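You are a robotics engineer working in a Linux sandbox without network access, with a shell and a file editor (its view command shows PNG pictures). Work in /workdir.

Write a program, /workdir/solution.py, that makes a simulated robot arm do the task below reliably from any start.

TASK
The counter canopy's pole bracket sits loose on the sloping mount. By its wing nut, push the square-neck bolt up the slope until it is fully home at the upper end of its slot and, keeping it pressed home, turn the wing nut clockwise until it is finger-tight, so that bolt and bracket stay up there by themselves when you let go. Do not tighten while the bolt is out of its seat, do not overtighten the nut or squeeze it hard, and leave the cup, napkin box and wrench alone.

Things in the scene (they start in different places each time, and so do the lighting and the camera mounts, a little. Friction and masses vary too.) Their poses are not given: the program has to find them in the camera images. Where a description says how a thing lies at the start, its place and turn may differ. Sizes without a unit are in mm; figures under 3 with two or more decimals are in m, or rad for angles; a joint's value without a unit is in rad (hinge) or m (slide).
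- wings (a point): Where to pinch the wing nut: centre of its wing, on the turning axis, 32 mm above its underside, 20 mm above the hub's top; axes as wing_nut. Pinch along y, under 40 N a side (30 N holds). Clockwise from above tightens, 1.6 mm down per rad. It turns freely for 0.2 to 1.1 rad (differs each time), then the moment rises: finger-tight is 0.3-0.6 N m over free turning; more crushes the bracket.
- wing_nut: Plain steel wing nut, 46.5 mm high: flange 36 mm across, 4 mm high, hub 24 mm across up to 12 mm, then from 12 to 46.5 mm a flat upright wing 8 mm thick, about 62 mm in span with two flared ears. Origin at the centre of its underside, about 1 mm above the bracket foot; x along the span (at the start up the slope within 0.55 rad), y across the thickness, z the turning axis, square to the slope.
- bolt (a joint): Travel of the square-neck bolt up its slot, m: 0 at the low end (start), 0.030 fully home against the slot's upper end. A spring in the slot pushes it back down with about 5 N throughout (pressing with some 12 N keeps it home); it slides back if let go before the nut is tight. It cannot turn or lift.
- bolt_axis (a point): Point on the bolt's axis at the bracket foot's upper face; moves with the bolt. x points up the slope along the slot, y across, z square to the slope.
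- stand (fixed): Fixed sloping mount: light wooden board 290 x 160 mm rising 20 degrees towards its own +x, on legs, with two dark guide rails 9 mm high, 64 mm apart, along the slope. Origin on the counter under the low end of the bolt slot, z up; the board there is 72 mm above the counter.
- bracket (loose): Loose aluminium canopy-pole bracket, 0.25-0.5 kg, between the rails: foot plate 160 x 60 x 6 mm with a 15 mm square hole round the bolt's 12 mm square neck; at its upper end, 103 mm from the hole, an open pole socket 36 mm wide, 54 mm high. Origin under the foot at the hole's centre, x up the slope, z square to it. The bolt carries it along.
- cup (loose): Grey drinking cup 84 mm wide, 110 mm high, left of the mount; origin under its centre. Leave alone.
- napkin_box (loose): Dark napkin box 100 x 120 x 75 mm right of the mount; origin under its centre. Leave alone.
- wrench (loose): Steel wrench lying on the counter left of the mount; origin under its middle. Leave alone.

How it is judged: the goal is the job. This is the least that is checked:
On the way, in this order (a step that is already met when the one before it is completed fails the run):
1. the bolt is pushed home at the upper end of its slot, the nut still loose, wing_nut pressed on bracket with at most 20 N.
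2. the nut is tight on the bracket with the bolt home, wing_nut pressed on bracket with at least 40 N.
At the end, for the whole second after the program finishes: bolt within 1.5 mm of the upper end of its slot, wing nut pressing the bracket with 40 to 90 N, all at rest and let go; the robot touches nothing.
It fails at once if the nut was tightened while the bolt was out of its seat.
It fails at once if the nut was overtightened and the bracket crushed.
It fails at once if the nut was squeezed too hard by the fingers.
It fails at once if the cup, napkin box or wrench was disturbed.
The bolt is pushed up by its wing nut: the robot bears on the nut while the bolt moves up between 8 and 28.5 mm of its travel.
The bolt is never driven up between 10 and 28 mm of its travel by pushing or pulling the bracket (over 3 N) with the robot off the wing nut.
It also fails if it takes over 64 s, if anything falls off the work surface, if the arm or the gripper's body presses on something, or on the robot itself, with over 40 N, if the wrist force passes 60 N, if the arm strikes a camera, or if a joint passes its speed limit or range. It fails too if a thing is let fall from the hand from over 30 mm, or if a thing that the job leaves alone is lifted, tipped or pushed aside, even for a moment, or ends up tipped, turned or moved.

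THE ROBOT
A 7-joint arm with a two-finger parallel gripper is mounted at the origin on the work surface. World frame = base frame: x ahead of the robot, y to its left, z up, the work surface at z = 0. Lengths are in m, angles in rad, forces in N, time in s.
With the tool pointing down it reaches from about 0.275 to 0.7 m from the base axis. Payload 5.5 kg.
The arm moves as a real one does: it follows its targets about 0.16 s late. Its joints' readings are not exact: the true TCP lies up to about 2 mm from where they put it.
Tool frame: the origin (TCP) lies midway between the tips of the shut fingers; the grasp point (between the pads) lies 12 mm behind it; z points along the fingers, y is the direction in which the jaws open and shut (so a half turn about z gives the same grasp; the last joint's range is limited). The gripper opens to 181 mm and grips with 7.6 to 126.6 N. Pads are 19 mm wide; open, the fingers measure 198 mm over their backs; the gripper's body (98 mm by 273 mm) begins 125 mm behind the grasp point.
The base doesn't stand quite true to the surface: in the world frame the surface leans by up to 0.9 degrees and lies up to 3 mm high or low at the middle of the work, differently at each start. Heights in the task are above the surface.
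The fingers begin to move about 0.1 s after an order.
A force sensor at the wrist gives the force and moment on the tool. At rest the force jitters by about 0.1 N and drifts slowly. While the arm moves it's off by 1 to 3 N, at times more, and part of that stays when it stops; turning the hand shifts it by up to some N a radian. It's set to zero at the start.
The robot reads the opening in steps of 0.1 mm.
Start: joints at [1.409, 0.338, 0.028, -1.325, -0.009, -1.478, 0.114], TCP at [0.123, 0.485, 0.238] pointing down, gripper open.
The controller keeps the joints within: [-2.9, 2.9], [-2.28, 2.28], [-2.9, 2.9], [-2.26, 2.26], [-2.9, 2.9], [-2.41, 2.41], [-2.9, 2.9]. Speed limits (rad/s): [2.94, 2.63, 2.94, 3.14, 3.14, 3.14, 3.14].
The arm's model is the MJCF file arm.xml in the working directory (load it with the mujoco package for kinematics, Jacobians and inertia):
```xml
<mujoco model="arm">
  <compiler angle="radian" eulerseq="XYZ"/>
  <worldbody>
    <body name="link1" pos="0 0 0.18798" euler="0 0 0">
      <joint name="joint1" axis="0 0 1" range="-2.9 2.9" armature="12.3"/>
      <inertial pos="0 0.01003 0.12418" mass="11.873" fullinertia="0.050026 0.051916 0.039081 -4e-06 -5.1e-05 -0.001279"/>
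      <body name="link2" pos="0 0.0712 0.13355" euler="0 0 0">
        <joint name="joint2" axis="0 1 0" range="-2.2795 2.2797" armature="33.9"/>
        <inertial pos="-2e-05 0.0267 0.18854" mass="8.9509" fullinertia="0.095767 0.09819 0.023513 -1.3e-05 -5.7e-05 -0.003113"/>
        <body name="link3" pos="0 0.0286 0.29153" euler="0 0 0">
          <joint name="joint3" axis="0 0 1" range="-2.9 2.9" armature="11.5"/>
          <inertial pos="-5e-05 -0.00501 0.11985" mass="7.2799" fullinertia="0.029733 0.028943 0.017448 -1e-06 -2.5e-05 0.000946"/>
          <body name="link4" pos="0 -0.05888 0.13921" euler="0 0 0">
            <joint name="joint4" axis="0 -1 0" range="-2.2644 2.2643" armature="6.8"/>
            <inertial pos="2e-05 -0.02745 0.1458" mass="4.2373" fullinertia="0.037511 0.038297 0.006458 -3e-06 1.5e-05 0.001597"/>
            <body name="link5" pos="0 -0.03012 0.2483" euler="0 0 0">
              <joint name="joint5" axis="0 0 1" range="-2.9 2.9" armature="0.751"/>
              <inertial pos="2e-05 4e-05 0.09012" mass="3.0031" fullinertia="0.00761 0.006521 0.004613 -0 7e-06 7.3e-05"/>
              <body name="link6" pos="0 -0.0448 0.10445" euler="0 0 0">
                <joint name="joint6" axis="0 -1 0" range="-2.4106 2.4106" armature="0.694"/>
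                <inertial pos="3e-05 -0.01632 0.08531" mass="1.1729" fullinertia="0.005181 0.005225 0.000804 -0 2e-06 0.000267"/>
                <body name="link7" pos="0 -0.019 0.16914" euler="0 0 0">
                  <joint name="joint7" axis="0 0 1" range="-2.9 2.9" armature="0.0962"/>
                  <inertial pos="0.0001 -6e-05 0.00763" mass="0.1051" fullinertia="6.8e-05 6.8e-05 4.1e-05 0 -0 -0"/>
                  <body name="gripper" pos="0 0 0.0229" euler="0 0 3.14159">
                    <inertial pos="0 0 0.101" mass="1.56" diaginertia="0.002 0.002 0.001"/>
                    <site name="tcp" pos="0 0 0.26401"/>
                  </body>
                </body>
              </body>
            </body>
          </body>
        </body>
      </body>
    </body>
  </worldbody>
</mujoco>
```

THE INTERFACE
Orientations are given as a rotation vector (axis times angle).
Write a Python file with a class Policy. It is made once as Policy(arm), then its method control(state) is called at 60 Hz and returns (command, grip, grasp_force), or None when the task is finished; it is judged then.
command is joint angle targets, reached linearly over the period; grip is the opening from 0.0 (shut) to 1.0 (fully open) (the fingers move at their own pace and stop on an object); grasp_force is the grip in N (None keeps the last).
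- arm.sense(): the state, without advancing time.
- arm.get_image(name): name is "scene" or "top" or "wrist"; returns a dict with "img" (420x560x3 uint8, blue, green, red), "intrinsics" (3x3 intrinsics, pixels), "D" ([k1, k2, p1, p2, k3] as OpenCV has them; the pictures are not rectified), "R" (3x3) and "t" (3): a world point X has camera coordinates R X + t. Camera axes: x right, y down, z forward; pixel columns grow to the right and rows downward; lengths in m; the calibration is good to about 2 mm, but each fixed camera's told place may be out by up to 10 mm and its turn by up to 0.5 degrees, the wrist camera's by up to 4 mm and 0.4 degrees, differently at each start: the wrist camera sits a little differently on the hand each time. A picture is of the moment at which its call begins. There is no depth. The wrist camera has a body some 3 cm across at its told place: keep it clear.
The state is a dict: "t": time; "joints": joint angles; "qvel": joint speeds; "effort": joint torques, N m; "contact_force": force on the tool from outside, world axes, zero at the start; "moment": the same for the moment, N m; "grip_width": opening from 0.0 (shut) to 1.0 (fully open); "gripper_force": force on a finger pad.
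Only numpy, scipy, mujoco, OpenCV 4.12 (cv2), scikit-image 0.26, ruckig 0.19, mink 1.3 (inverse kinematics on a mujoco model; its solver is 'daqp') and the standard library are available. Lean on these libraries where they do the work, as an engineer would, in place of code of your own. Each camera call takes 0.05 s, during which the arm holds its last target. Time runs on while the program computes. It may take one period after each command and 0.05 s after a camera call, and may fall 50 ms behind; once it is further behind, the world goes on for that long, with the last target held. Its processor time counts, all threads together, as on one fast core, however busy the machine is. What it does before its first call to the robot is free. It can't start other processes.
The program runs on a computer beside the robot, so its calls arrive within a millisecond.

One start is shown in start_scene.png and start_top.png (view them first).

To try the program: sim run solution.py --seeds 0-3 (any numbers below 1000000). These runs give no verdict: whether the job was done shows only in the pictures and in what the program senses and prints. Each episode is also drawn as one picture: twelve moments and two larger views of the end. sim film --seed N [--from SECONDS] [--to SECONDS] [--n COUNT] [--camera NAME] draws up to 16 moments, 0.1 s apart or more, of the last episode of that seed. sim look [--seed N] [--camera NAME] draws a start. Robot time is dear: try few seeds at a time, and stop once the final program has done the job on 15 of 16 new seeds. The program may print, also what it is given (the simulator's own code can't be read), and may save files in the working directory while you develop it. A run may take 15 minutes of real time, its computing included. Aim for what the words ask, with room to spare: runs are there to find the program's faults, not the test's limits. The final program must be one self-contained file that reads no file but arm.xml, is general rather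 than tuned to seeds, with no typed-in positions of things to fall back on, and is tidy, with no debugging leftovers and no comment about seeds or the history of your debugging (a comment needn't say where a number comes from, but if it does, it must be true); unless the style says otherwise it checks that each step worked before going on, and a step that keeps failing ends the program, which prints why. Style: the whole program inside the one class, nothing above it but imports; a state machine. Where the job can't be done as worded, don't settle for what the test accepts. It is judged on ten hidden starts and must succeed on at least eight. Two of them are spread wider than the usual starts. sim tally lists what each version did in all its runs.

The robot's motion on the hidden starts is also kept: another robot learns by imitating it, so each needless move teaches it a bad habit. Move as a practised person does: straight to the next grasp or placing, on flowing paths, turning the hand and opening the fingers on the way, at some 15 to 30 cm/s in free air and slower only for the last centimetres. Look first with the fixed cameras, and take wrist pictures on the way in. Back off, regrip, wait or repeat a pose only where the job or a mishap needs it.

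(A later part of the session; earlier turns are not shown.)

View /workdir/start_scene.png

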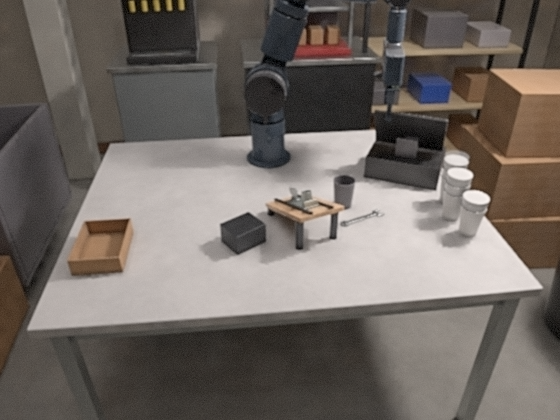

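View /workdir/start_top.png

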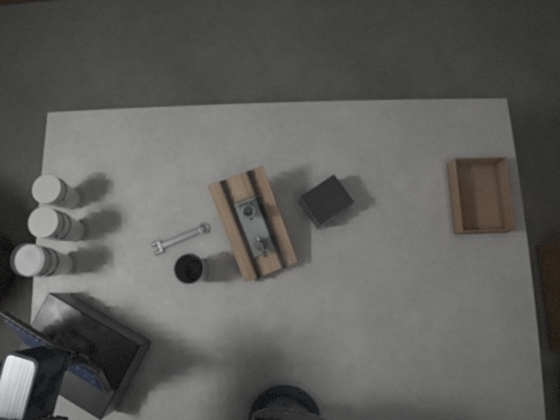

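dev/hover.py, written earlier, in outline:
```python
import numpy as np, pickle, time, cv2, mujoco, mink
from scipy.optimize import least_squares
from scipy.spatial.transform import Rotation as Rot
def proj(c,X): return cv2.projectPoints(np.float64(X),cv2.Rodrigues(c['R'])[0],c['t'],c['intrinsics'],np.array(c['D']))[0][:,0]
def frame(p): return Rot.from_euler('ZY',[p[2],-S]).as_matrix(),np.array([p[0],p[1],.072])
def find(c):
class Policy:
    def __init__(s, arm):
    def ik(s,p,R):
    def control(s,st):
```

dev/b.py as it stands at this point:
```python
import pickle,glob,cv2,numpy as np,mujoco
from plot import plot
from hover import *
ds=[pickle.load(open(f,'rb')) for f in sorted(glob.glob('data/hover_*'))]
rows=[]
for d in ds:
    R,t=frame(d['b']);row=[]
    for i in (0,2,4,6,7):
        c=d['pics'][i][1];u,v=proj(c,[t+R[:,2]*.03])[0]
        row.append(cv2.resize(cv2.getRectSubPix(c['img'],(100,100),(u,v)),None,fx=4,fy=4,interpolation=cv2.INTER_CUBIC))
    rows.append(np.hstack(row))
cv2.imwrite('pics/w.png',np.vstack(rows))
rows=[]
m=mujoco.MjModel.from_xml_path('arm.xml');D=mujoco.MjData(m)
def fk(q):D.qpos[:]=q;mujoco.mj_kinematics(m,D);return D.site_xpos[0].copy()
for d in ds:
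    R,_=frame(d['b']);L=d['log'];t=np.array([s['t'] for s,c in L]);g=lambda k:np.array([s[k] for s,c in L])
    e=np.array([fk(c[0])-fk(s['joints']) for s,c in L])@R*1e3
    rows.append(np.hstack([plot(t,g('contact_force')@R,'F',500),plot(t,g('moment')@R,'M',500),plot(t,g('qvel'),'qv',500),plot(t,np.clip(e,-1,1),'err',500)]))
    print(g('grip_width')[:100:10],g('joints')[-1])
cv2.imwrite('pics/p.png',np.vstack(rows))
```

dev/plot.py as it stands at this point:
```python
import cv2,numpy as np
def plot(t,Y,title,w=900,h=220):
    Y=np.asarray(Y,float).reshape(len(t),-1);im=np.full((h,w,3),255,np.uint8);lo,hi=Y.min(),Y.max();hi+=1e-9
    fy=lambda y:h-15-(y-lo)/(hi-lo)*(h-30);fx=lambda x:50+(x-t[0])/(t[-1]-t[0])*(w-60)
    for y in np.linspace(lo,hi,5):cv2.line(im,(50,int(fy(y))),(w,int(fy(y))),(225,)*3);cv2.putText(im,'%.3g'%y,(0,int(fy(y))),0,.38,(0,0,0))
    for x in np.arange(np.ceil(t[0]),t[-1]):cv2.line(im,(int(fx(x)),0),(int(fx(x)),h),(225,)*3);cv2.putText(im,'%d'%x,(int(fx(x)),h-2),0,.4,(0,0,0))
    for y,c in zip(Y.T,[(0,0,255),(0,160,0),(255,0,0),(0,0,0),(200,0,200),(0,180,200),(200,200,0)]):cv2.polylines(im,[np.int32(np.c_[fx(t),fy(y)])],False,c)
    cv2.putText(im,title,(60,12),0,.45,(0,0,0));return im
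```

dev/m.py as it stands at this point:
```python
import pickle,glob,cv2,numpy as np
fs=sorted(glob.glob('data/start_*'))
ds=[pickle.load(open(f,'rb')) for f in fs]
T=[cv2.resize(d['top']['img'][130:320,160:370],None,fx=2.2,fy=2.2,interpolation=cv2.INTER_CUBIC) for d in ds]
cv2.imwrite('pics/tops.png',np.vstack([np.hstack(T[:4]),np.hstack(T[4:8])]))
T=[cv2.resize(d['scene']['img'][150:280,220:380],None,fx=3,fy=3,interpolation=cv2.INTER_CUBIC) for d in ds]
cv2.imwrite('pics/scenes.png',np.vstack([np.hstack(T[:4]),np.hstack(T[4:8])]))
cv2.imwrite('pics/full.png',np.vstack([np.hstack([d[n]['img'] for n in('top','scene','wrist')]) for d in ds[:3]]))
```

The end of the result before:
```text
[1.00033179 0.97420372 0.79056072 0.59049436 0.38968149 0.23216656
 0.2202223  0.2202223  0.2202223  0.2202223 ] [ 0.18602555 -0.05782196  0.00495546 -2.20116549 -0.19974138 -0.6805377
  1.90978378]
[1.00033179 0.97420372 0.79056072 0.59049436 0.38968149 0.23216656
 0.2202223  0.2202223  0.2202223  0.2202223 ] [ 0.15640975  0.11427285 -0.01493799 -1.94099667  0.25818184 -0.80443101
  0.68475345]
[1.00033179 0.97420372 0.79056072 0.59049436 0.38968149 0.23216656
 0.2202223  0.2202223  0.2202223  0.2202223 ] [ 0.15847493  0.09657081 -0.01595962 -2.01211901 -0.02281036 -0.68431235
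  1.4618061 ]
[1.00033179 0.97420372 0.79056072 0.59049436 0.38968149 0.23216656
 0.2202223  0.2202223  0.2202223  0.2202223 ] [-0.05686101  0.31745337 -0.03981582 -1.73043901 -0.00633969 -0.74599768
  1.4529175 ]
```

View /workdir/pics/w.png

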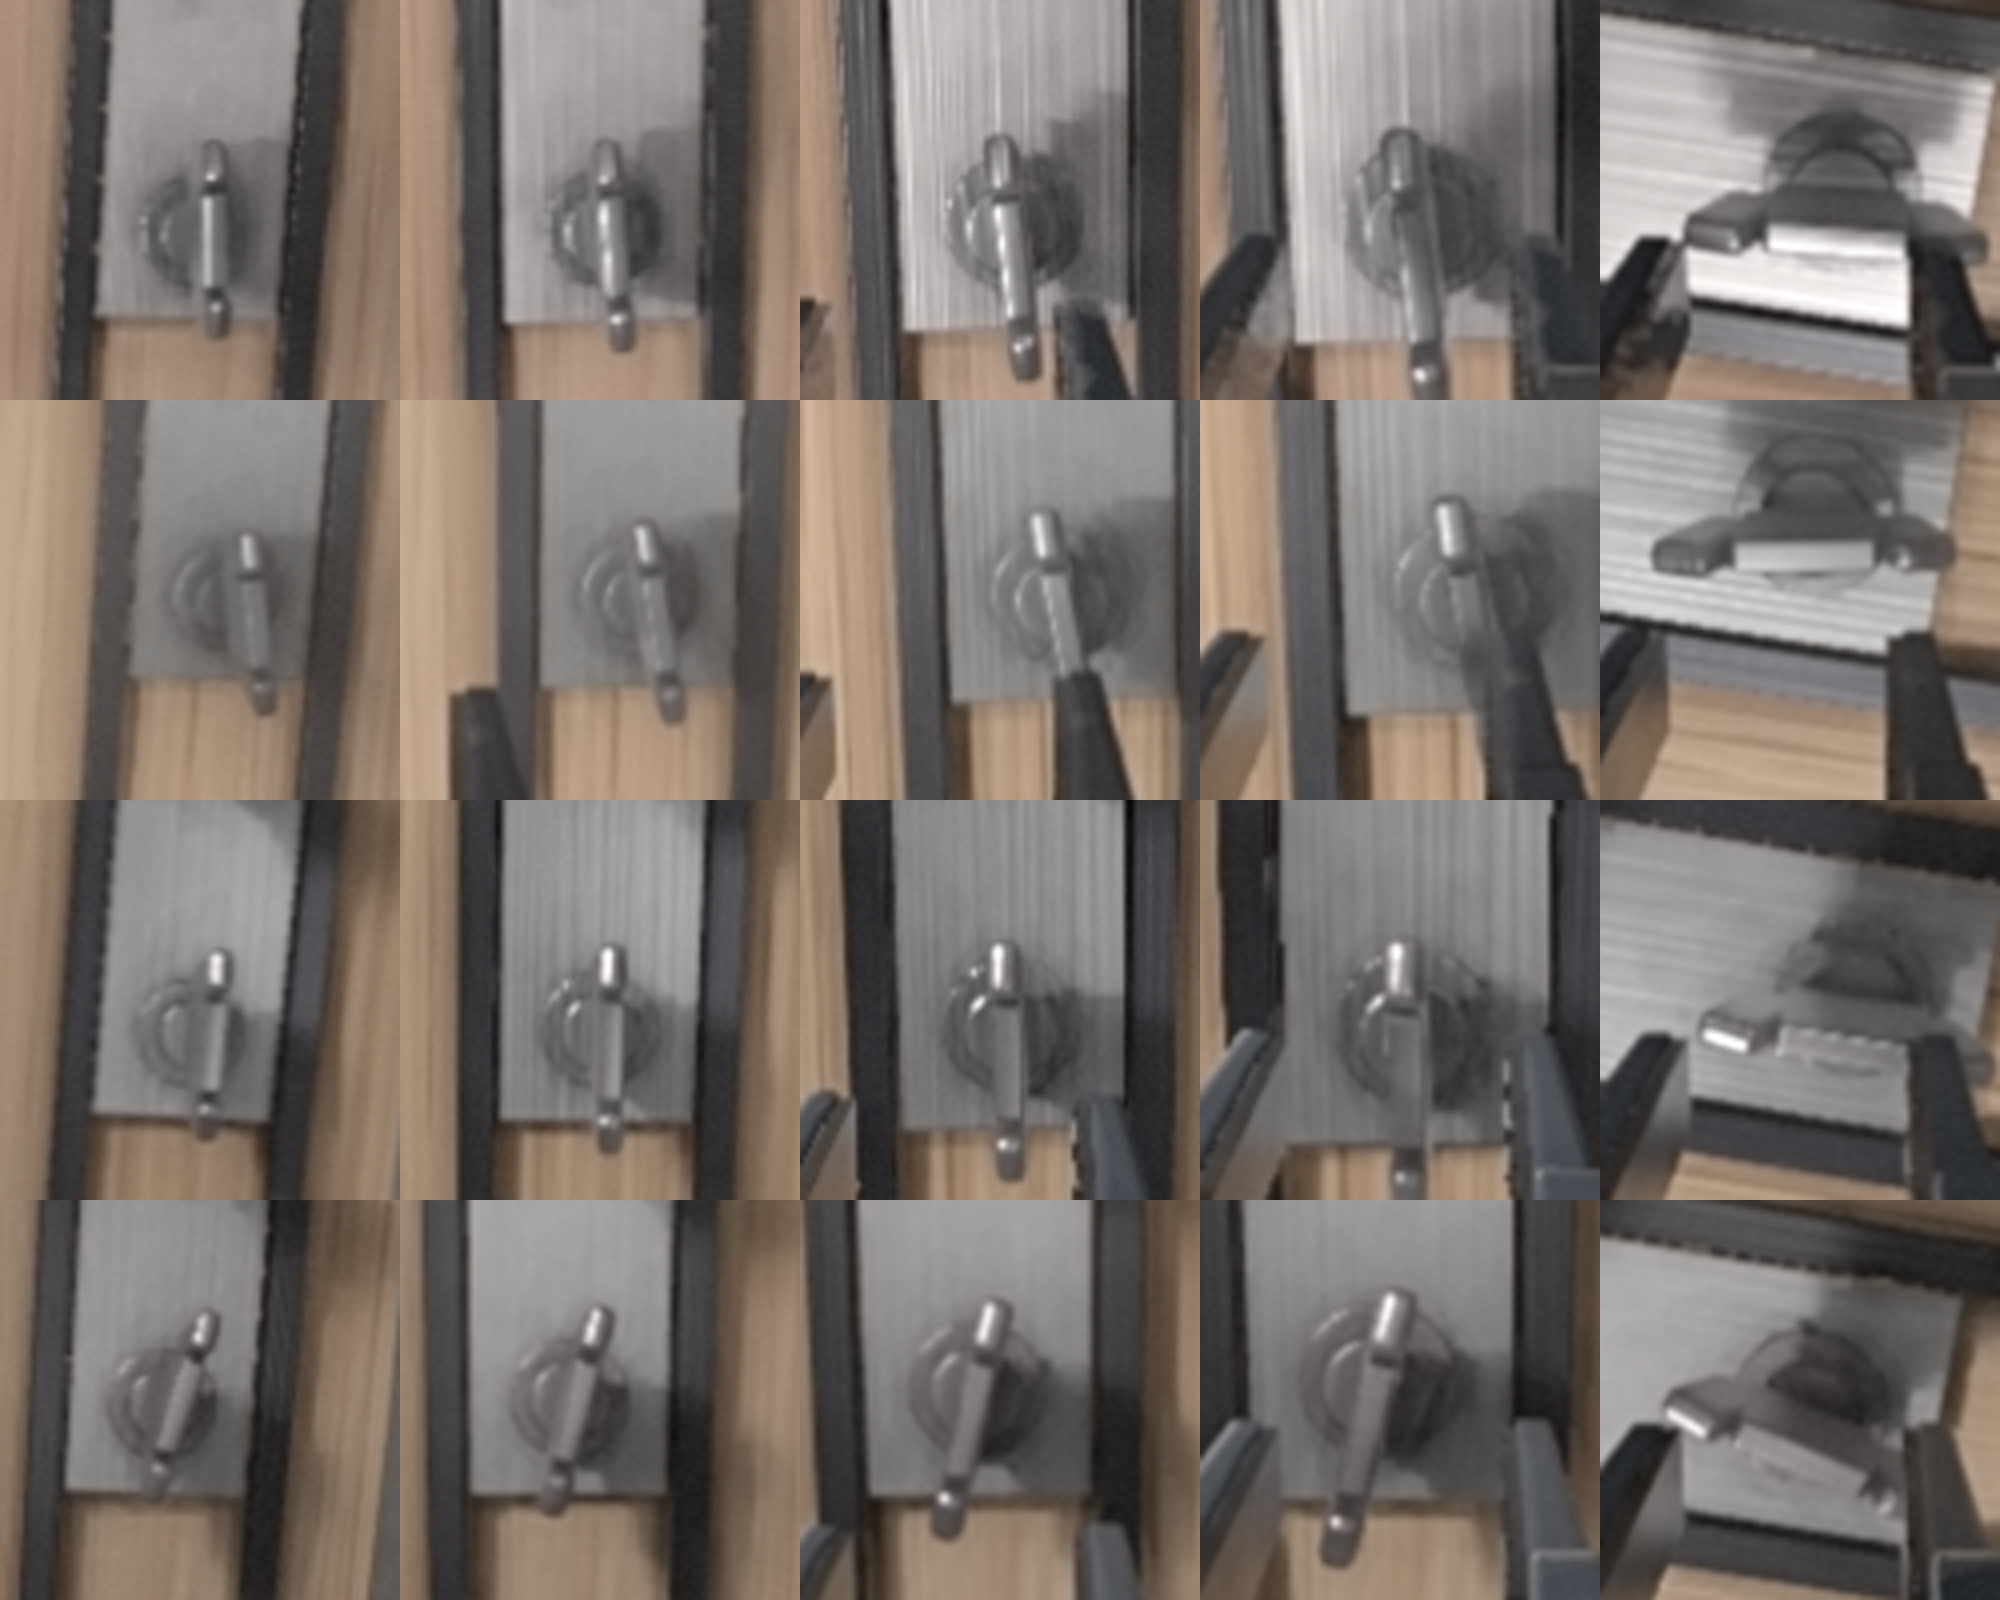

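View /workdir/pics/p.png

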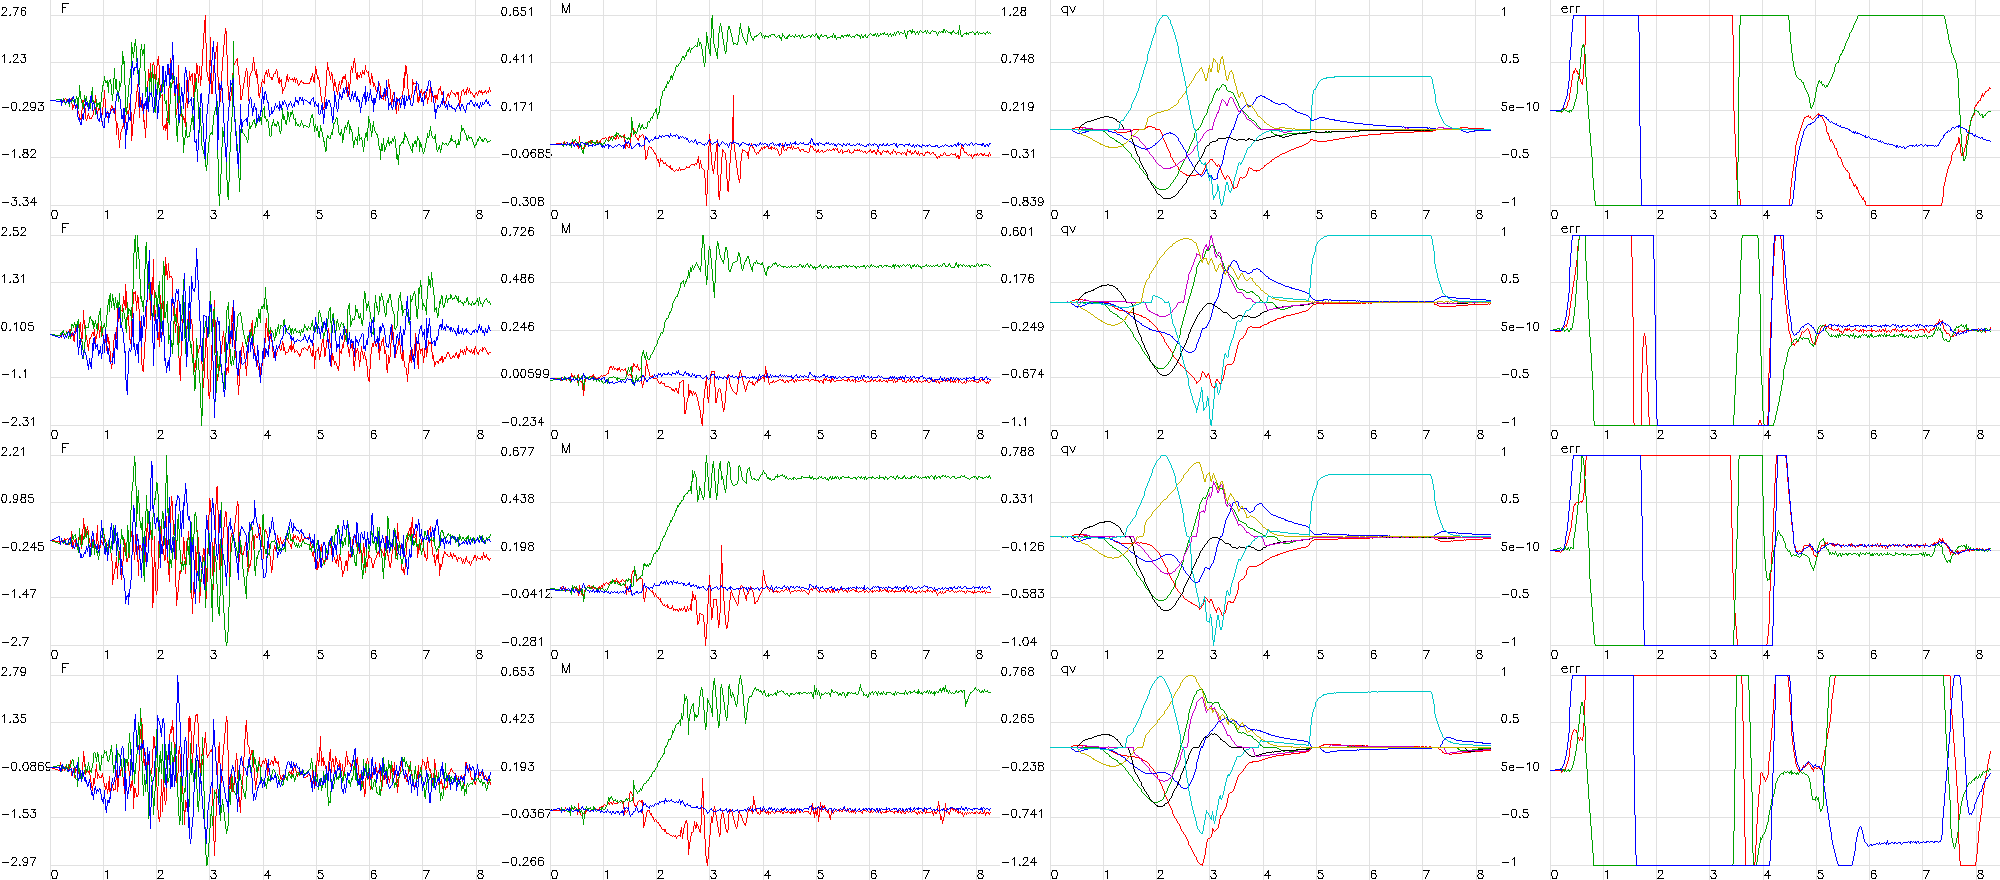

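```bash
cd /workdir; cat > dev/r.py <<'E'
import numpy as np,mujoco
from scipy.optimize import least_squares
from scipy.spatial.transform import Rotation as Rot
from hover import frame
np.set_printoptions(precision=2,suppress=True,linewidth=150)
m=mujoco.MjModel.from_xml_path('arm.xml');D=mujoco.MjData(m)
def ik(p,R,q3):
    def f(x):
        D.qpos[:]=np.insert(x,2,q3);mujoco.mj_kinematics(m,D)
        return np.r_[D.site_xpos[0]-p,Rot.from_matrix(D.site_xmat[0].reshape(3,3)@R.T).as_rotvec()]
    r=least_squares(f,[0,0,-2,0,-.7,0]);return np.insert(r.x,2,q3) if r.cost<1e-10 else np.full(7,np.nan)
for x,yaw in((.40,0),(.43,0),(.46,0),(.43,.7),(.43,-.7),(.7,0),(.7,.8)):
    Rb,t=frame([x,0,yaw]);p=t+Rb[:,2]*.027
    print(x,yaw,'q4 vs q3',np.array([ik(p,Rb@np.diag([1,-1,-1]),q3)[3] for q3 in(-1,-.6,-.3,0,.3,.6,1)]),'lean',np.array([ik(p,Rb@Rot.from_euler('y',l).as_matrix()@np.diag([1,-1,-1]),0)[3] for l in(.05,.1,.15,.2,.3)]),ik(p,Rb@np.diag([1,-1,-1]),0))
E
python dev/r.py
```

```text
0.4 0 q4 vs q3 [-2.16 -2.27 -2.33 -2.39 -2.44 -2.48 -2.5 ] lean [-2.32 -2.25 -2.18 -2.12 -1.99] [ 0.22 -0.1   0.   -2.39 -0.15 -0.52  0.35]
0.43 0 q4 vs q3 [-2.28 -2.18 -2.25 -2.32 -2.38 -2.43 -2.46] lean [-2.25 -2.18 -2.11 -2.04 -1.91] [ 0.2  -0.03  0.   -2.32 -0.14 -0.51  0.31]
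0.46 0 q4 vs q3 [-2.21 -2.08 -2.17 -2.24 -2.32 -2.37 -2.42] lean [-2.17 -2.1  -2.03 -1.96 -1.82] [ 0.18  0.04  0.   -2.24 -0.12 -0.51  0.28]
0.43 0.7 q4 vs q3 [-2.14 -1.93 -2.01 -2.08 -2.16 -2.23 -2.29] lean [-2.06 -2.03 -1.99 -1.96 -1.88] [-0.19  0.1   0.   -2.08  0.39 -0.77 -1.15]
0.43 -0.7 q4 vs q3 [-1.95 -2.08 -2.16 -2.24 -2.31 -2.38 -2.45] lean [-2.18 -2.13 -2.07 -2.01 -1.89] [ 0.48  0.1   0.   -2.24 -0.5  -0.72  1.54]
0.7 0 q4 vs q3 [-1.22 -1.32 -1.42 -1.53 -1.64 -1.75 -1.87] lean [-1.44 -1.35 -1.25 -1.14 -0.91] [ 0.1   0.54  0.   -1.53 -0.05 -0.73  0.13]
0.7 0.8 q4 vs q3 [-1.32 -1.05 -1.13 -1.23 -1.34 -1.45 -1.59] lean [-1.18 -1.13 -1.06 -1.   -0.84] [-0.12  0.67  0.   -1.23  0.32 -1.05 -1.05]
```

```bash
cd /workdir; cat > dev/b.py <<'E'
import pickle,glob,cv2,numpy as np,mujoco
from hover import *
ds=[pickle.load(open(f,'rb')) for f in sorted(glob.glob('data/hover_*'))]
m=mujoco.MjModel.from_xml_path('arm.xml');D=mujoco.MjData(m)
def fk(q):D.qpos[:]=q;mujoco.mj_kinematics(m,D);return D.site_xpos[0].copy(),D.site_xmat[0].reshape(3,3).copy()
rows=[]
for d in ds:
    st,c=d['pics'][0];p,R=fk(st['joints']);w=st['grip_width']*.181/2
    print(R.T@(-c['R'].T@c['t']-p))
    im=cv2.resize((255*(c['img'][220:330,170:330]/255.)**.7).astype(np.uint8),None,fx=6,fy=6,interpolation=cv2.INTER_CUBIC)
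    for uv in proj(c,np.array([[x,y,z] for x in(-.0095,.0095) for y in(-w,w) for z in (0,-.03)])@R.T+p):
        cv2.circle(im,np.int32((uv-[170,220]+.5)*6),3,(0,0,255),-1)
    rows.append(im)
cv2.imwrite('pics/w.png',np.vstack([np.hstack(rows[:2]),np.hstack(rows[2:])]))
E
python dev/b.py
```

View /workdir/pics/w.png

```text
[ 0.0805006   0.01899675 -0.24306421]
[ 0.08050833  0.01898668 -0.24306256]
[ 0.08049871  0.0189814  -0.24304031]
[ 0.08050192  0.01900625 -0.24305618]
```

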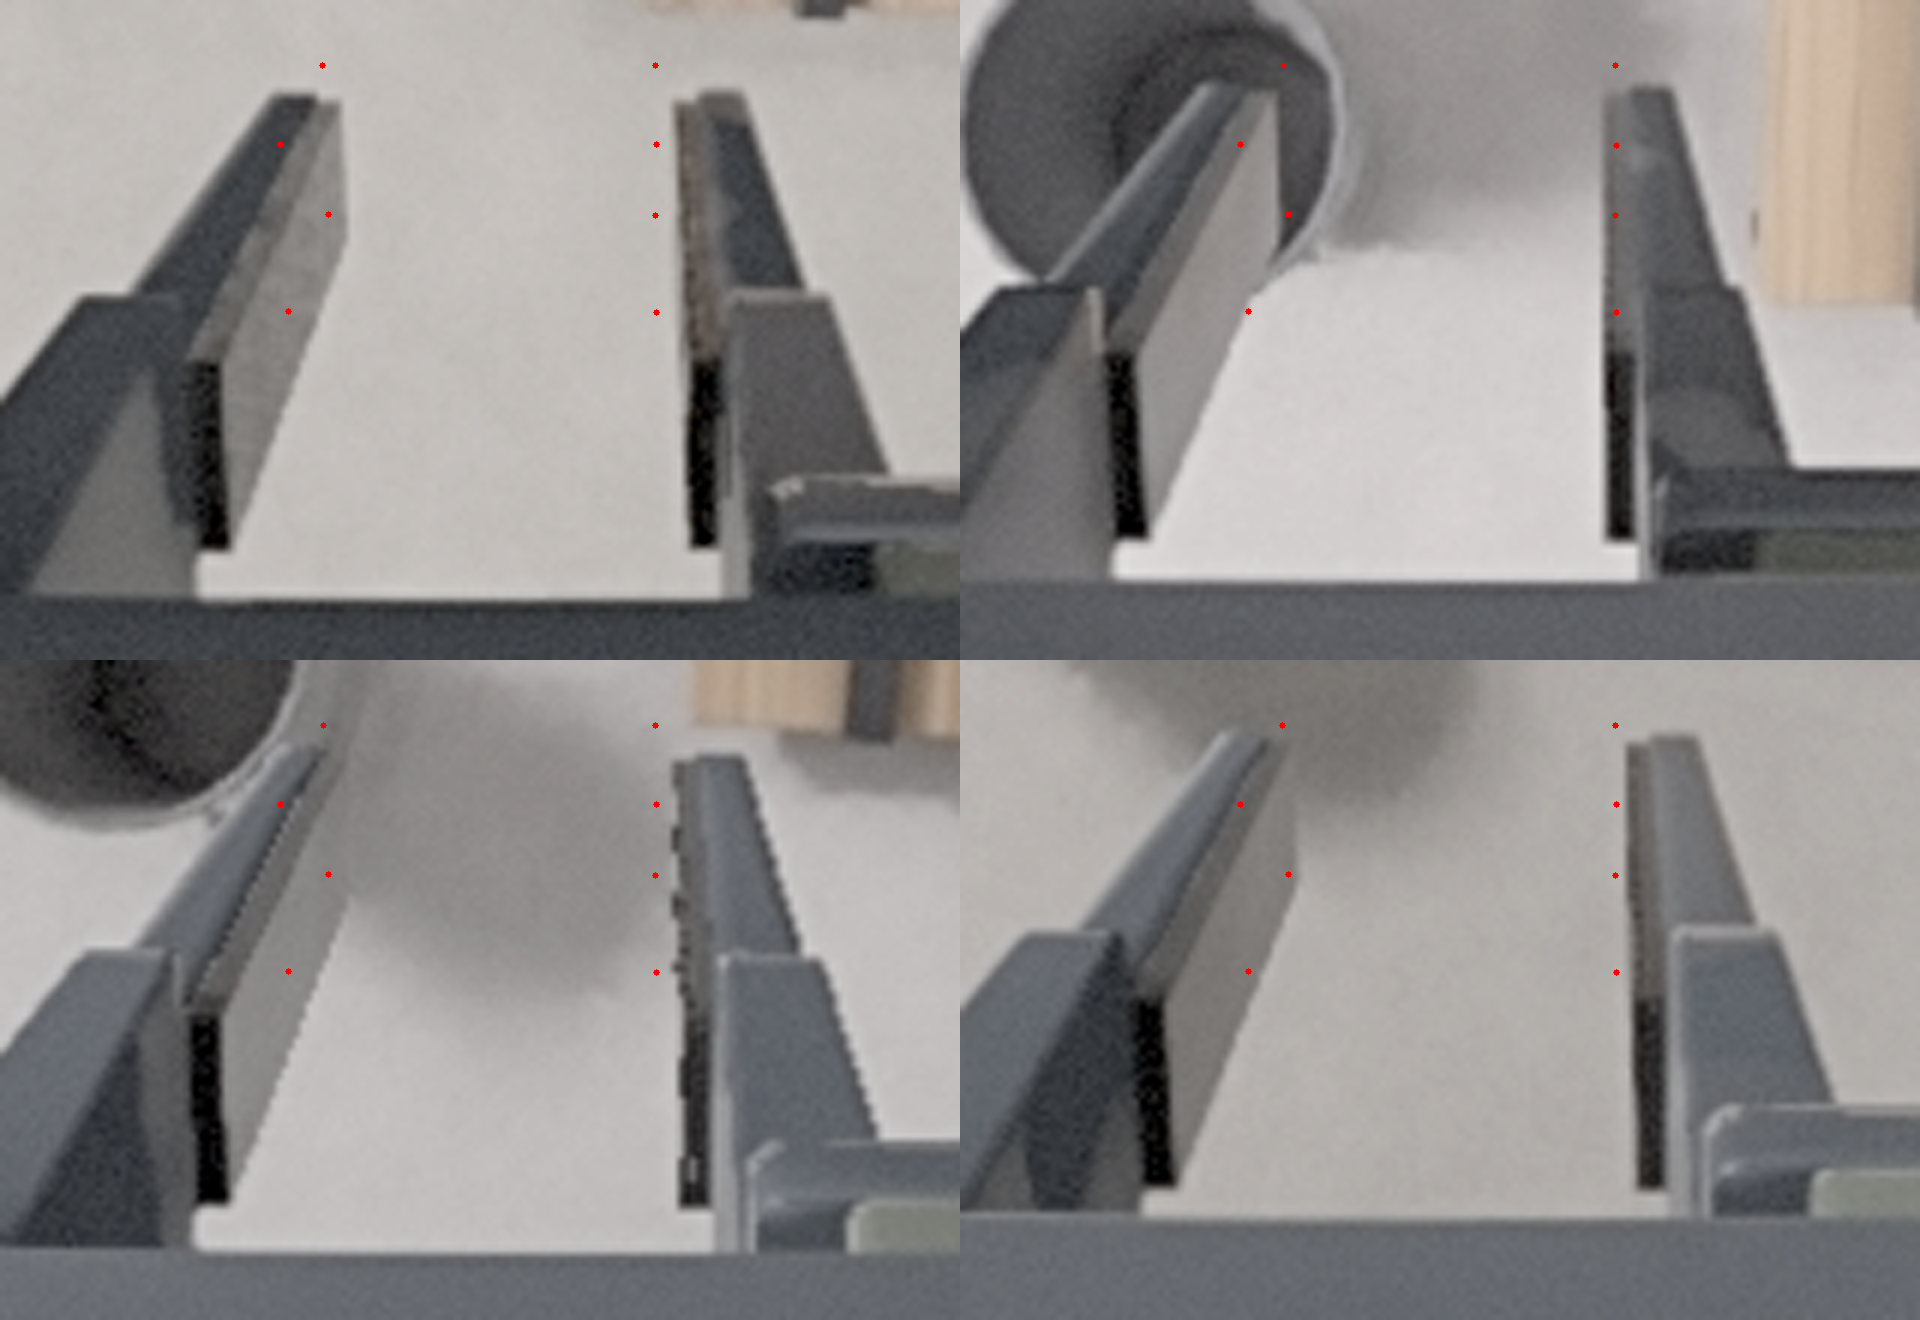

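```bash
cd /workdir; cat > solution.py <<'E'
from collections import deque

import cv2
import mink
import mujoco
import numpy as np
import ruckig
from scipy.interpolate import BPoly
from scipy.ndimage import gaussian_filter1d, map_coordinates
from scipy.optimize import least_squares
from scipy.spatial.transform import Rotation


class Policy:
    """Pushes the bolt home by its wing nut and turns the nut finger-tight.

    States: look -> approach -> pinch -> push -> turn -> release -> retreat.

    The slope frame lies on the board's face at the low end of the slot: x up the
    slope, z square to it. A mount pose is (x, y, z, yaw, pitch, roll) of that frame.
    """

    DT = 1 / 60
    CAMERA_TIME = 0.05

    # Mount and nut, in the slope frame.
    SLOPE = np.radians(20)
    BOARD_HEIGHT = 0.072
    BOARD_LOW, BOARD_HIGH, BOARD_SIDE, BOARD_THICK = -0.090, 0.200, 0.080, 0.012
    NUT_BASE = 0.007
    WING_GRASP, WING_TOP = NUT_BASE + 0.032, NUT_BASE + 0.045
    WING_HALF_SPAN, WING_THICK = 0.031, 0.008
    TRAVEL = 0.030
    THREAD = 0.0016

    # Robot.
    FULL_OPENING = 0.181
    PAD_DEPTH = 0.012
    OPENING = 0.036
    ELBOW_BEND = 2.14
    WRIST_START = -0.7

    # Free motion.
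    SPEED, ACCELERATION = 0.30, 0.45
    HOVER = 0.045
    PICTURES_AT = (0.19, 0.11)

    # Contact.
    TOUCH_GRIP, HOLD_GRIP = 10.0, 30.0
    GIVE = 0.0002
    TIGHT = 0.46

    def __init__(self, arm):
        self.arm = arm
        self.model = mujoco.MjModel.from_xml_path("arm.xml")
        self.goal = mink.Configuration(self.model)
        self.real = mink.Configuration(self.model)
        self.tool_task = mink.FrameTask("tcp", "site", position_cost=1.0, orientation_cost=0.5)
        self.swing_task = mink.PostureTask(self.model, cost=[0, 0, 0.02, 0, 0, 0, 0])
        self.limits = [mink.ConfigurationLimit(self.model, min_distance_from_limits=0.02)]
        self.wrenches = deque(maxlen=5)
        self.views = []
        self.opening, self.grip_force = self.FULL_OPENING, self.TOUCH_GRIP
        self.state, self.since = self.look, 0.0

    def control(self, sensed):
        self.sensed = sensed
        self.wrenches.append(np.r_[sensed["contact_force"], sensed["moment"]])
        following = self.state(sensed["t"] - self.since)
        if following is None:
            return None
        if following != self.state:
            self.state, self.since = following, sensed["t"]
        return self.goal.q.copy(), self.opening / self.FULL_OPENING, self.grip_force

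    #STATES#

    # ------------------------------------------------------------------ vision

    def slope_frame(self, mount):
        """Axes and origin of the slope frame for a mount pose."""
        return Rotation.from_euler("ZYX", mount[3:]).as_matrix(), mount[:3]

    def project(self, view, mount, points):
        """Pixels of points given in the slope frame."""
        axes, origin = self.slope_frame(mount)
        seen = (points.reshape(-1, 3) @ axes.T + origin) @ view["R"].T + view["t"]
        pixels, _ = cv2.projectPoints(seen, np.zeros(3), np.zeros(3), view["intrinsics"], view["D"])
        return pixels.reshape(*points.shape[:-1], 2)

    @staticmethod
    def sample(image, pixels):
        return map_coordinates(image, [pixels[..., 1], pixels[..., 0]], order=1, cval=np.nan)

    def take(self, camera):
        """A picture, with its brightness and how much redder than the counter each pixel is."""
        view = {key: np.asarray(value) for key, value in self.arm.get_image(camera).items()}
        blue, green, red = cv2.split(cv2.GaussianBlur(view["img"].astype(np.float32), (0, 0), 0.6))
        view["grey"] = (blue + green + red) / 3
        bright = view["grey"][::6, ::6] > np.median(view["grey"][::6, ::6])
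        balance = np.percentile(red[::6, ::6][bright] / (blue[::6, ::6][bright] + 1), 30)
        view["red"] = red - balance * blue
        view["wood"] = view["red"] / (red + blue + 20)
        view["eye"] = -view["R"].T @ view["t"]
        return view

    def find_mount(self, view):
        """Rough mount pose from the top camera: the wooden patch with the board's outline."""
        mask = cv2.morphologyEx(np.uint8(view["wood"] > 0.055), cv2.MORPH_CLOSE, np.ones((7, 7), np.uint8))
        low, high, side = self.BOARD_LOW, self.BOARD_HIGH, self.BOARD_SIDE
        corners = np.array([[low, side, 0], [high, side, 0], [high, -side, 0], [low, -side, 0]])
        centre = corners.mean(axis=0)
        best, best_misfit = None, 5.0
        for contour in cv2.findContours(mask, cv2.RETR_EXTERNAL, cv2.CHAIN_APPROX_SIMPLE)[0]:
            if len(contour) < 4 or cv2.contourArea(contour) < 2000:
                continue
            box = cv2.boxPoints(cv2.minAreaRect(contour))
            rays = cv2.undistortPoints(box[:, None], view["intrinsics"], view["D"])[:, 0]
            rays = np.c_[rays, np.ones(4)] @ view["R"]
            height = self.BOARD_HEIGHT + centre[0] * np.sin(self.SLOPE)
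            spots = view["eye"] + rays * (height - view["eye"][2]) / rays[:, 2:]
            middle = spots.mean(axis=0)
            along = max(spots[1] - spots[0], spots[2] - spots[1], key=np.linalg.norm)
            along *= np.sign(along @ middle)  # the board rises away from the robot
            along /= np.linalg.norm(along)
            mount = np.r_[(middle - along * centre[0] * np.cos(self.SLOPE))[:2], self.BOARD_HEIGHT,
                          np.arctan2(along[1], along[0]), -self.SLOPE, 0]
            gaps = np.linalg.norm(self.project(view, mount, corners)[:, None] - box, axis=2)
            misfit = gaps.min(axis=1).mean()
            bracket = np.array([[x, y, 0.006] for x in (0.04, 0.05, 0.06) for y in (-0.015, 0, 0.015)])
            is_metal = np.median(self.sample(view["wood"], self.project(view, mount, bracket))) < 0.055
            if is_metal and misfit < best_misfit:
                best, best_misfit = mount, misfit
        return best

    def unhidden(self, view, pixels):
        """Which pixels of a wrist picture the hand leaves free."""
        u, v = pixels[..., 0], pixels[..., 1]
        left, right = view["fingertips"]
        below = v - left[1] + 4
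        on_left = (u > left[0] - 18 - 1.1 * below) & (u < left[0] + 10)
        on_right = (u > right[0] - 8) & (u < right[0] + 20 + 0.5 * below)
        return (below < 0) | ((below < 55) & ~on_left & ~on_right)

    def board_edges(self, view, mount, reach):
        """Points on the board's outline, and a line in the picture through each that it should lie on."""
        xs = np.arange(self.BOARD_LOW + 0.008, self.BOARD_HIGH - 0.005, 0.008)
        ys = np.r_[np.linspace(-0.073, -0.053, 5), np.linspace(-0.021, 0.021, 7), np.linspace(0.053, 0.073, 5)]
        points = np.array([[x, s * self.BOARD_SIDE, 0] for s in (-1, 1) for x in xs]
                          + [[x, y, 0] for x in (self.BOARD_LOW, self.BOARD_HIGH) for y in ys])
        outward = np.repeat([[0, -1, 0], [0, 1, 0], [-1, 0, 0], [1, 0, 0]], [len(xs)] * 2 + [len(ys)] * 2, axis=0)
        axes, origin = self.slope_frame(mount)
        flank_seen = np.sum(((view["eye"] - origin) @ axes - points) * outward, axis=1) > 0
        points[flank_seen, 2] = -self.BOARD_THICK

        pixels = self.project(view, mount, points)
        tangent = self.project(view, mount, points + 0.001 * np.cross([0, 0, 1], outward)) - pixels
        normal = np.c_[-tangent[:, 1], tangent[:, 0]] / np.linalg.norm(tangent, axis=1, keepdims=True)
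        steps = np.arange(-reach - 3, reach + 3.1, 0.25)
        scan = pixels[:, None] + steps[:, None] * normal[:, None]
        red = np.where(self.unhidden(view, scan), self.sample(view["red"], scan), np.nan)
        wood = self.sample(view["wood"], scan)
        fall = -gaussian_filter1d(red, 2.0, axis=1, order=1)[:, 12:-12]
        leaves_wood = (wood[:, :-24] > 0.055) & (wood[:, 24:] < 0.055)
        fall = np.nan_to_num(fall) * leaves_wood
        found = fall.max(axis=1) > 0.5
        edge = pixels + steps[12:-12][fall.argmax(axis=1), None] * normal
        return points[found], edge[found], normal[found]

    def centre_on_board(self, view, mount):
        """Slides a rough mount pose in the board's plane to where the board's pattern matches best."""
        cell, margin = 0.003, 14
        xs = np.arange(self.BOARD_LOW - 0.06, self.BOARD_HIGH + 0.06, cell)
        ys = np.arange(-self.BOARD_SIDE - 0.06, self.BOARD_SIDE + 0.06, cell)
        x, y = np.meshgrid(xs, ys, indexing="ij")
        pixels = self.project(view, mount, np.dstack([x, y, 0 * x]))
        wood = np.clip(self.sample(view["wood"], pixels) - 0.055, -0.04, 0.04)
        wood = np.nan_to_num(wood) * self.unhidden(view, pixels)
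        on_board = (x > self.BOARD_LOW) & (x < self.BOARD_HIGH) & (abs(y) < self.BOARD_SIDE)
        covered = (abs(y) < 0.044) & ((abs(y) > 0.032) | ((x > -0.03) & (x < 0.13)))
        pattern = np.where(on_board & ~covered, 1, -1)[margin:-margin, margin:-margin]
        match = cv2.matchTemplate(np.float32(wood), np.float32(pattern), cv2.TM_CCORR)
        shift = (np.array(np.unravel_index(match.argmax(), match.shape)) - margin) * cell
        return np.r_[mount[:3] + self.slope_frame(mount)[0][:, :2] @ shift, mount[3:]]

    def fit_mount(self, edges, mount):
        """Mount pose that best fits the edges seen, and how many of them agree with it."""
        level = np.array([self.BOARD_HEIGHT, -self.SLOPE, 0])

        def misfit(pose):
            gaps = [np.sum((self.project(view, pose, points) - edge) * normal, axis=1)
                    for view, (points, edge, normal) in edges]
            return np.concatenate(gaps + [(pose[[2, 4, 5]] - level) / [0.004, 0.006, 0.006]])

        fit = least_squares(misfit, mount, loss="soft_l1", f_scale=0.7, x_scale=[1, 1, 1, 5, 5, 5], max_nfev=8)
        return fit.x, np.sum(abs(fit.fun[-3 - len(edges[-1][1][0]):-3]) < 1.2)

    def wing_evidence(self, view, mount, angles):
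        """For each angle, how clearly the picture shows the two long edges of the wing's top."""
        along = np.linspace(-1, 1, 25) * (self.WING_HALF_SPAN - 0.002)
        across = np.arange(-14, 15) * 0.0005
        angle, x, y = np.meshgrid(angles, along, across, indexing="ij")
        points = np.stack([x * np.cos(angle) - y * np.sin(angle), x * np.sin(angle) + y * np.cos(angle),
                           np.full_like(x, self.WING_TOP)], axis=-1)
        pixels = self.project(view, mount, points)
        free = self.unhidden(view, pixels)
        contrast = 0
        for channel in (view["grey"], view["red"]):
            contrast = contrast + np.gradient(self.sample(channel, pixels), axis=2) ** 2
        lines = np.mean(np.nan_to_num(contrast) ** 0.25 * free, axis=1)
        apart = round(self.WING_THICK / 0.0005) - 1
        return (lines[:, apart:] + lines[:, :-apart])[:, 3:-3].max(axis=1)
E
cat > dev/v.py <<'E'
import sys;sys.path.insert(0,'.')
import pickle,glob,cv2,numpy as np,time
from solution import Policy
from plot import plot
np.set_printoptions(precision=4,suppress=True,linewidth=160)
class A:
    def get_image(s,n):return s.c
Policy.look=None
a=A();P=Policy(a)
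for f in sorted(glob.glob('data/start_*')):
    a.c=pickle.load(open(f,'rb'))['top'];t=time.time();print(P.find_mount(P.take('top')),time.time()-t)
rows=[]
for f in sorted(glob.glob('data/hover_*')):
    d=pickle.load(open(f,'rb'));a.c=d['top'];m0=P.find_mount(P.take('top'));print(m0);row=[];ev=[]
    for st,c in [d['pics'][i] for i in (0,2,3,4,6,7)]:
        a.c=c;t=time.time();v=P.take('wrist');v['fingertips']=np.array([[225,234],[282,234]]);t0=time.time()
        m=P.centre_on_board(v,m0);t1=time.time()
        m,n=P.fit_mount([(v,P.board_edges(v,m,7))],m)
        E=P.board_edges(v,m,3);m,n=P.fit_mount([(v,E)],m);t2=time.time()
        an=np.arange(-.7,.701,.025);e=P.wing_evidence(v,m,an);t3=time.time();ev.append(e)
        print('  ',m,n,len(E[0]),'%.3f'%an[e.argmax()],np.diff([t,t0,t1,t2,t3]))
        im=c['img'].copy()
        for p in E[1]:cv2.circle(im,np.int32(p+.5),1,(0,0,255),-1)
        th=an[e.argmax()];Rz=np.array([[np.cos(th),-np.sin(th),0],[np.sin(th),np.cos(th),0],[0,0,1]])
        q=P.project(v,m,np.array([[-.031,-.004,.052],[.031,-.004,.052],[.031,.004,.052],[-.031,.004,.052]])@Rz.T)
        ci=P.project(v,m,np.array([[.018*np.cos(x),.018*np.sin(x),.011] for x in np.arange(0,6.28,.4)]))
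        c0=q.mean(0);z=cv2.resize(cv2.getRectSubPix(c['img'],(100,100),tuple(c0)),None,fx=3,fy=3,interpolation=cv2.INTER_CUBIC)
        for p in np.r_[q,ci]:cv2.circle(z,np.int32((p-c0+50)*3),1,(0,0,255),-1)
        row.append(z)
    rows.append(np.hstack(row+[plot(an,np.array(ev).T,'',300,300)]))
cv2.imwrite('pics/w.png',np.vstack(rows))
E
OMP_NUM_THREADS=1 python dev/v.py
```

View /workdir/pics/w.png

```text
[ 0.4698 -0.0332  0.072  -0.1651 -0.3491  0.    ] 0.021281719207763672
[ 0.5349  0.0157  0.072   0.0778 -0.3491  0.    ] 0.006606101989746094
[ 0.499   0.1223  0.072   0.6856 -0.3491  0.    ] 0.007183074951171875
[ 0.624  -0.1182  0.072  -0.1471 -0.3491  0.    ] 0.008007049560546875
[ 0.4581 -0.11    0.072  -0.2566 -0.3491  0.    ] 0.007505655288696289
None 0.008425235748291016
[ 0.5758  0.0004  0.072  -0.2707 -0.3491  0.    ] 0.007068634033203125
None 0.00846552848815918
[ 0.4697 -0.0331  0.072  -0.1662 -0.3491  0.    ]
   [ 0.4516 -0.0303  0.0678 -0.17   -0.3451 -0.0007] 91 92 0.075 [0.006  0.0103 0.048  0.0574]
   [ 0.4518 -0.0306  0.0701 -0.1706 -0.3467  0.003 ] 99 99 0.075 [0.0053 0.0085 0.0322 0.0289]
   [ 0.4521 -0.031   0.0706 -0.1712 -0.3477  0.003 ] 90 90 0.100 [0.0036 0.0069 0.0366 0.0333]
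   [ 0.4523 -0.0315  0.0713 -0.1726 -0.3472  0.0019] 79 79 0.100 [0.006  0.0091 0.0324 0.0299]
   [ 0.4545 -0.0326  0.072  -0.1723 -0.3471 -0.    ] 60 60 0.075 [0.0053 0.0102 0.0319 0.0303]
   [ 0.4544 -0.0281  0.0721 -0.1721 -0.35    0.0063] 75 75 0.700 [0.0055 0.0113 0.0431 0.0288]
[ 0.4988  0.1227  0.072   0.684  -0.3491  0.    ]
   [ 0.5015  0.1054  0.0679  0.7175 -0.3415  0.004 ] 93 93 0.150 [0.0056 0.0093 0.0371 0.0242]
   [ 0.5016  0.1049  0.0687  0.7171 -0.3438  0.0031] 98 98 0.250 [0.0043 0.0092 0.0288 0.0235]
   [ 0.5019  0.1044  0.0687  0.7177 -0.3464  0.0026] 89 90 0.150 [0.0045 0.0071 0.0312 0.0237]
   [ 0.5019  0.1041  0.0689  0.7162 -0.3441  0.0012] 79 79 -0.050 [0.0053 0.0094 0.0344 0.025 ]
   [ 0.5085  0.1095  0.072   0.7158 -0.3447  0.    ] 59 59 0.150 [0.0038 0.0064 0.0239 0.0217]
   [ 0.5036  0.1071  0.0704  0.7155 -0.3475  0.0039] 85 85 0.150 [0.0035 0.0074 0.0347 0.0229]
[ 0.5352  0.0158  0.072   0.0778 -0.3491  0.    ]
   [ 0.518   0.0115  0.0651  0.0876 -0.3476  0.0011] 99 100 -0.025 [0.0035 0.0068 0.0245 0.0338]
   [ 0.5184  0.0117  0.0654  0.0883 -0.3489  0.0026] 99 99 0.000 [0.0056 0.0097 0.039  0.0316]
   [ 0.5186  0.0116  0.0657  0.0874 -0.3487  0.0023] 90 90 -0.025 [0.0056 0.008  0.0268 0.0312]
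   [ 0.5188  0.0116  0.0662  0.0876 -0.349   0.002 ] 80 80 0.000 [0.0059 0.0098 0.0423 0.0305]
   [ 0.5333  0.0129  0.072   0.0868 -0.3503 -0.    ] 60 61 0.050 [0.0058 0.0096 0.0478 0.0254]
   [ 0.5181  0.0174  0.067   0.0871 -0.3483  0.0059] 75 75 -0.050 [0.0039 0.0069 0.029  0.0284]
[ 0.6239 -0.1185  0.072  -0.1452 -0.3491  0.    ]
   [ 0.6173 -0.1087  0.0667 -0.1464 -0.3496  0.0006] 80 80 -0.275 [0.004  0.0068 0.023  0.0261]
   [ 0.6183 -0.1095  0.0681 -0.1462 -0.3499 -0.0007] 78 79 -0.300 [0.0047 0.0066 0.0242 0.0243]
   [ 0.6179 -0.11    0.0686 -0.1458 -0.3525  0.0004] 76 76 -0.250 [0.0036 0.0063 0.0288 0.0225]
   [ 0.6173 -0.1104  0.0688 -0.1463 -0.3524 -0.    ] 73 73 -0.250 [0.0033 0.007  0.0264 0.0231]
   [ 0.6265 -0.1124  0.072  -0.1466 -0.3539  0.    ] 61 61 -0.125 [0.0037 0.0073 0.0235 0.0322]
   [ 0.6177 -0.1092  0.0705 -0.1473 -0.3502  0.0039] 72 76 -0.425 [0.0052 0.0097 0.042  0.0299]
```

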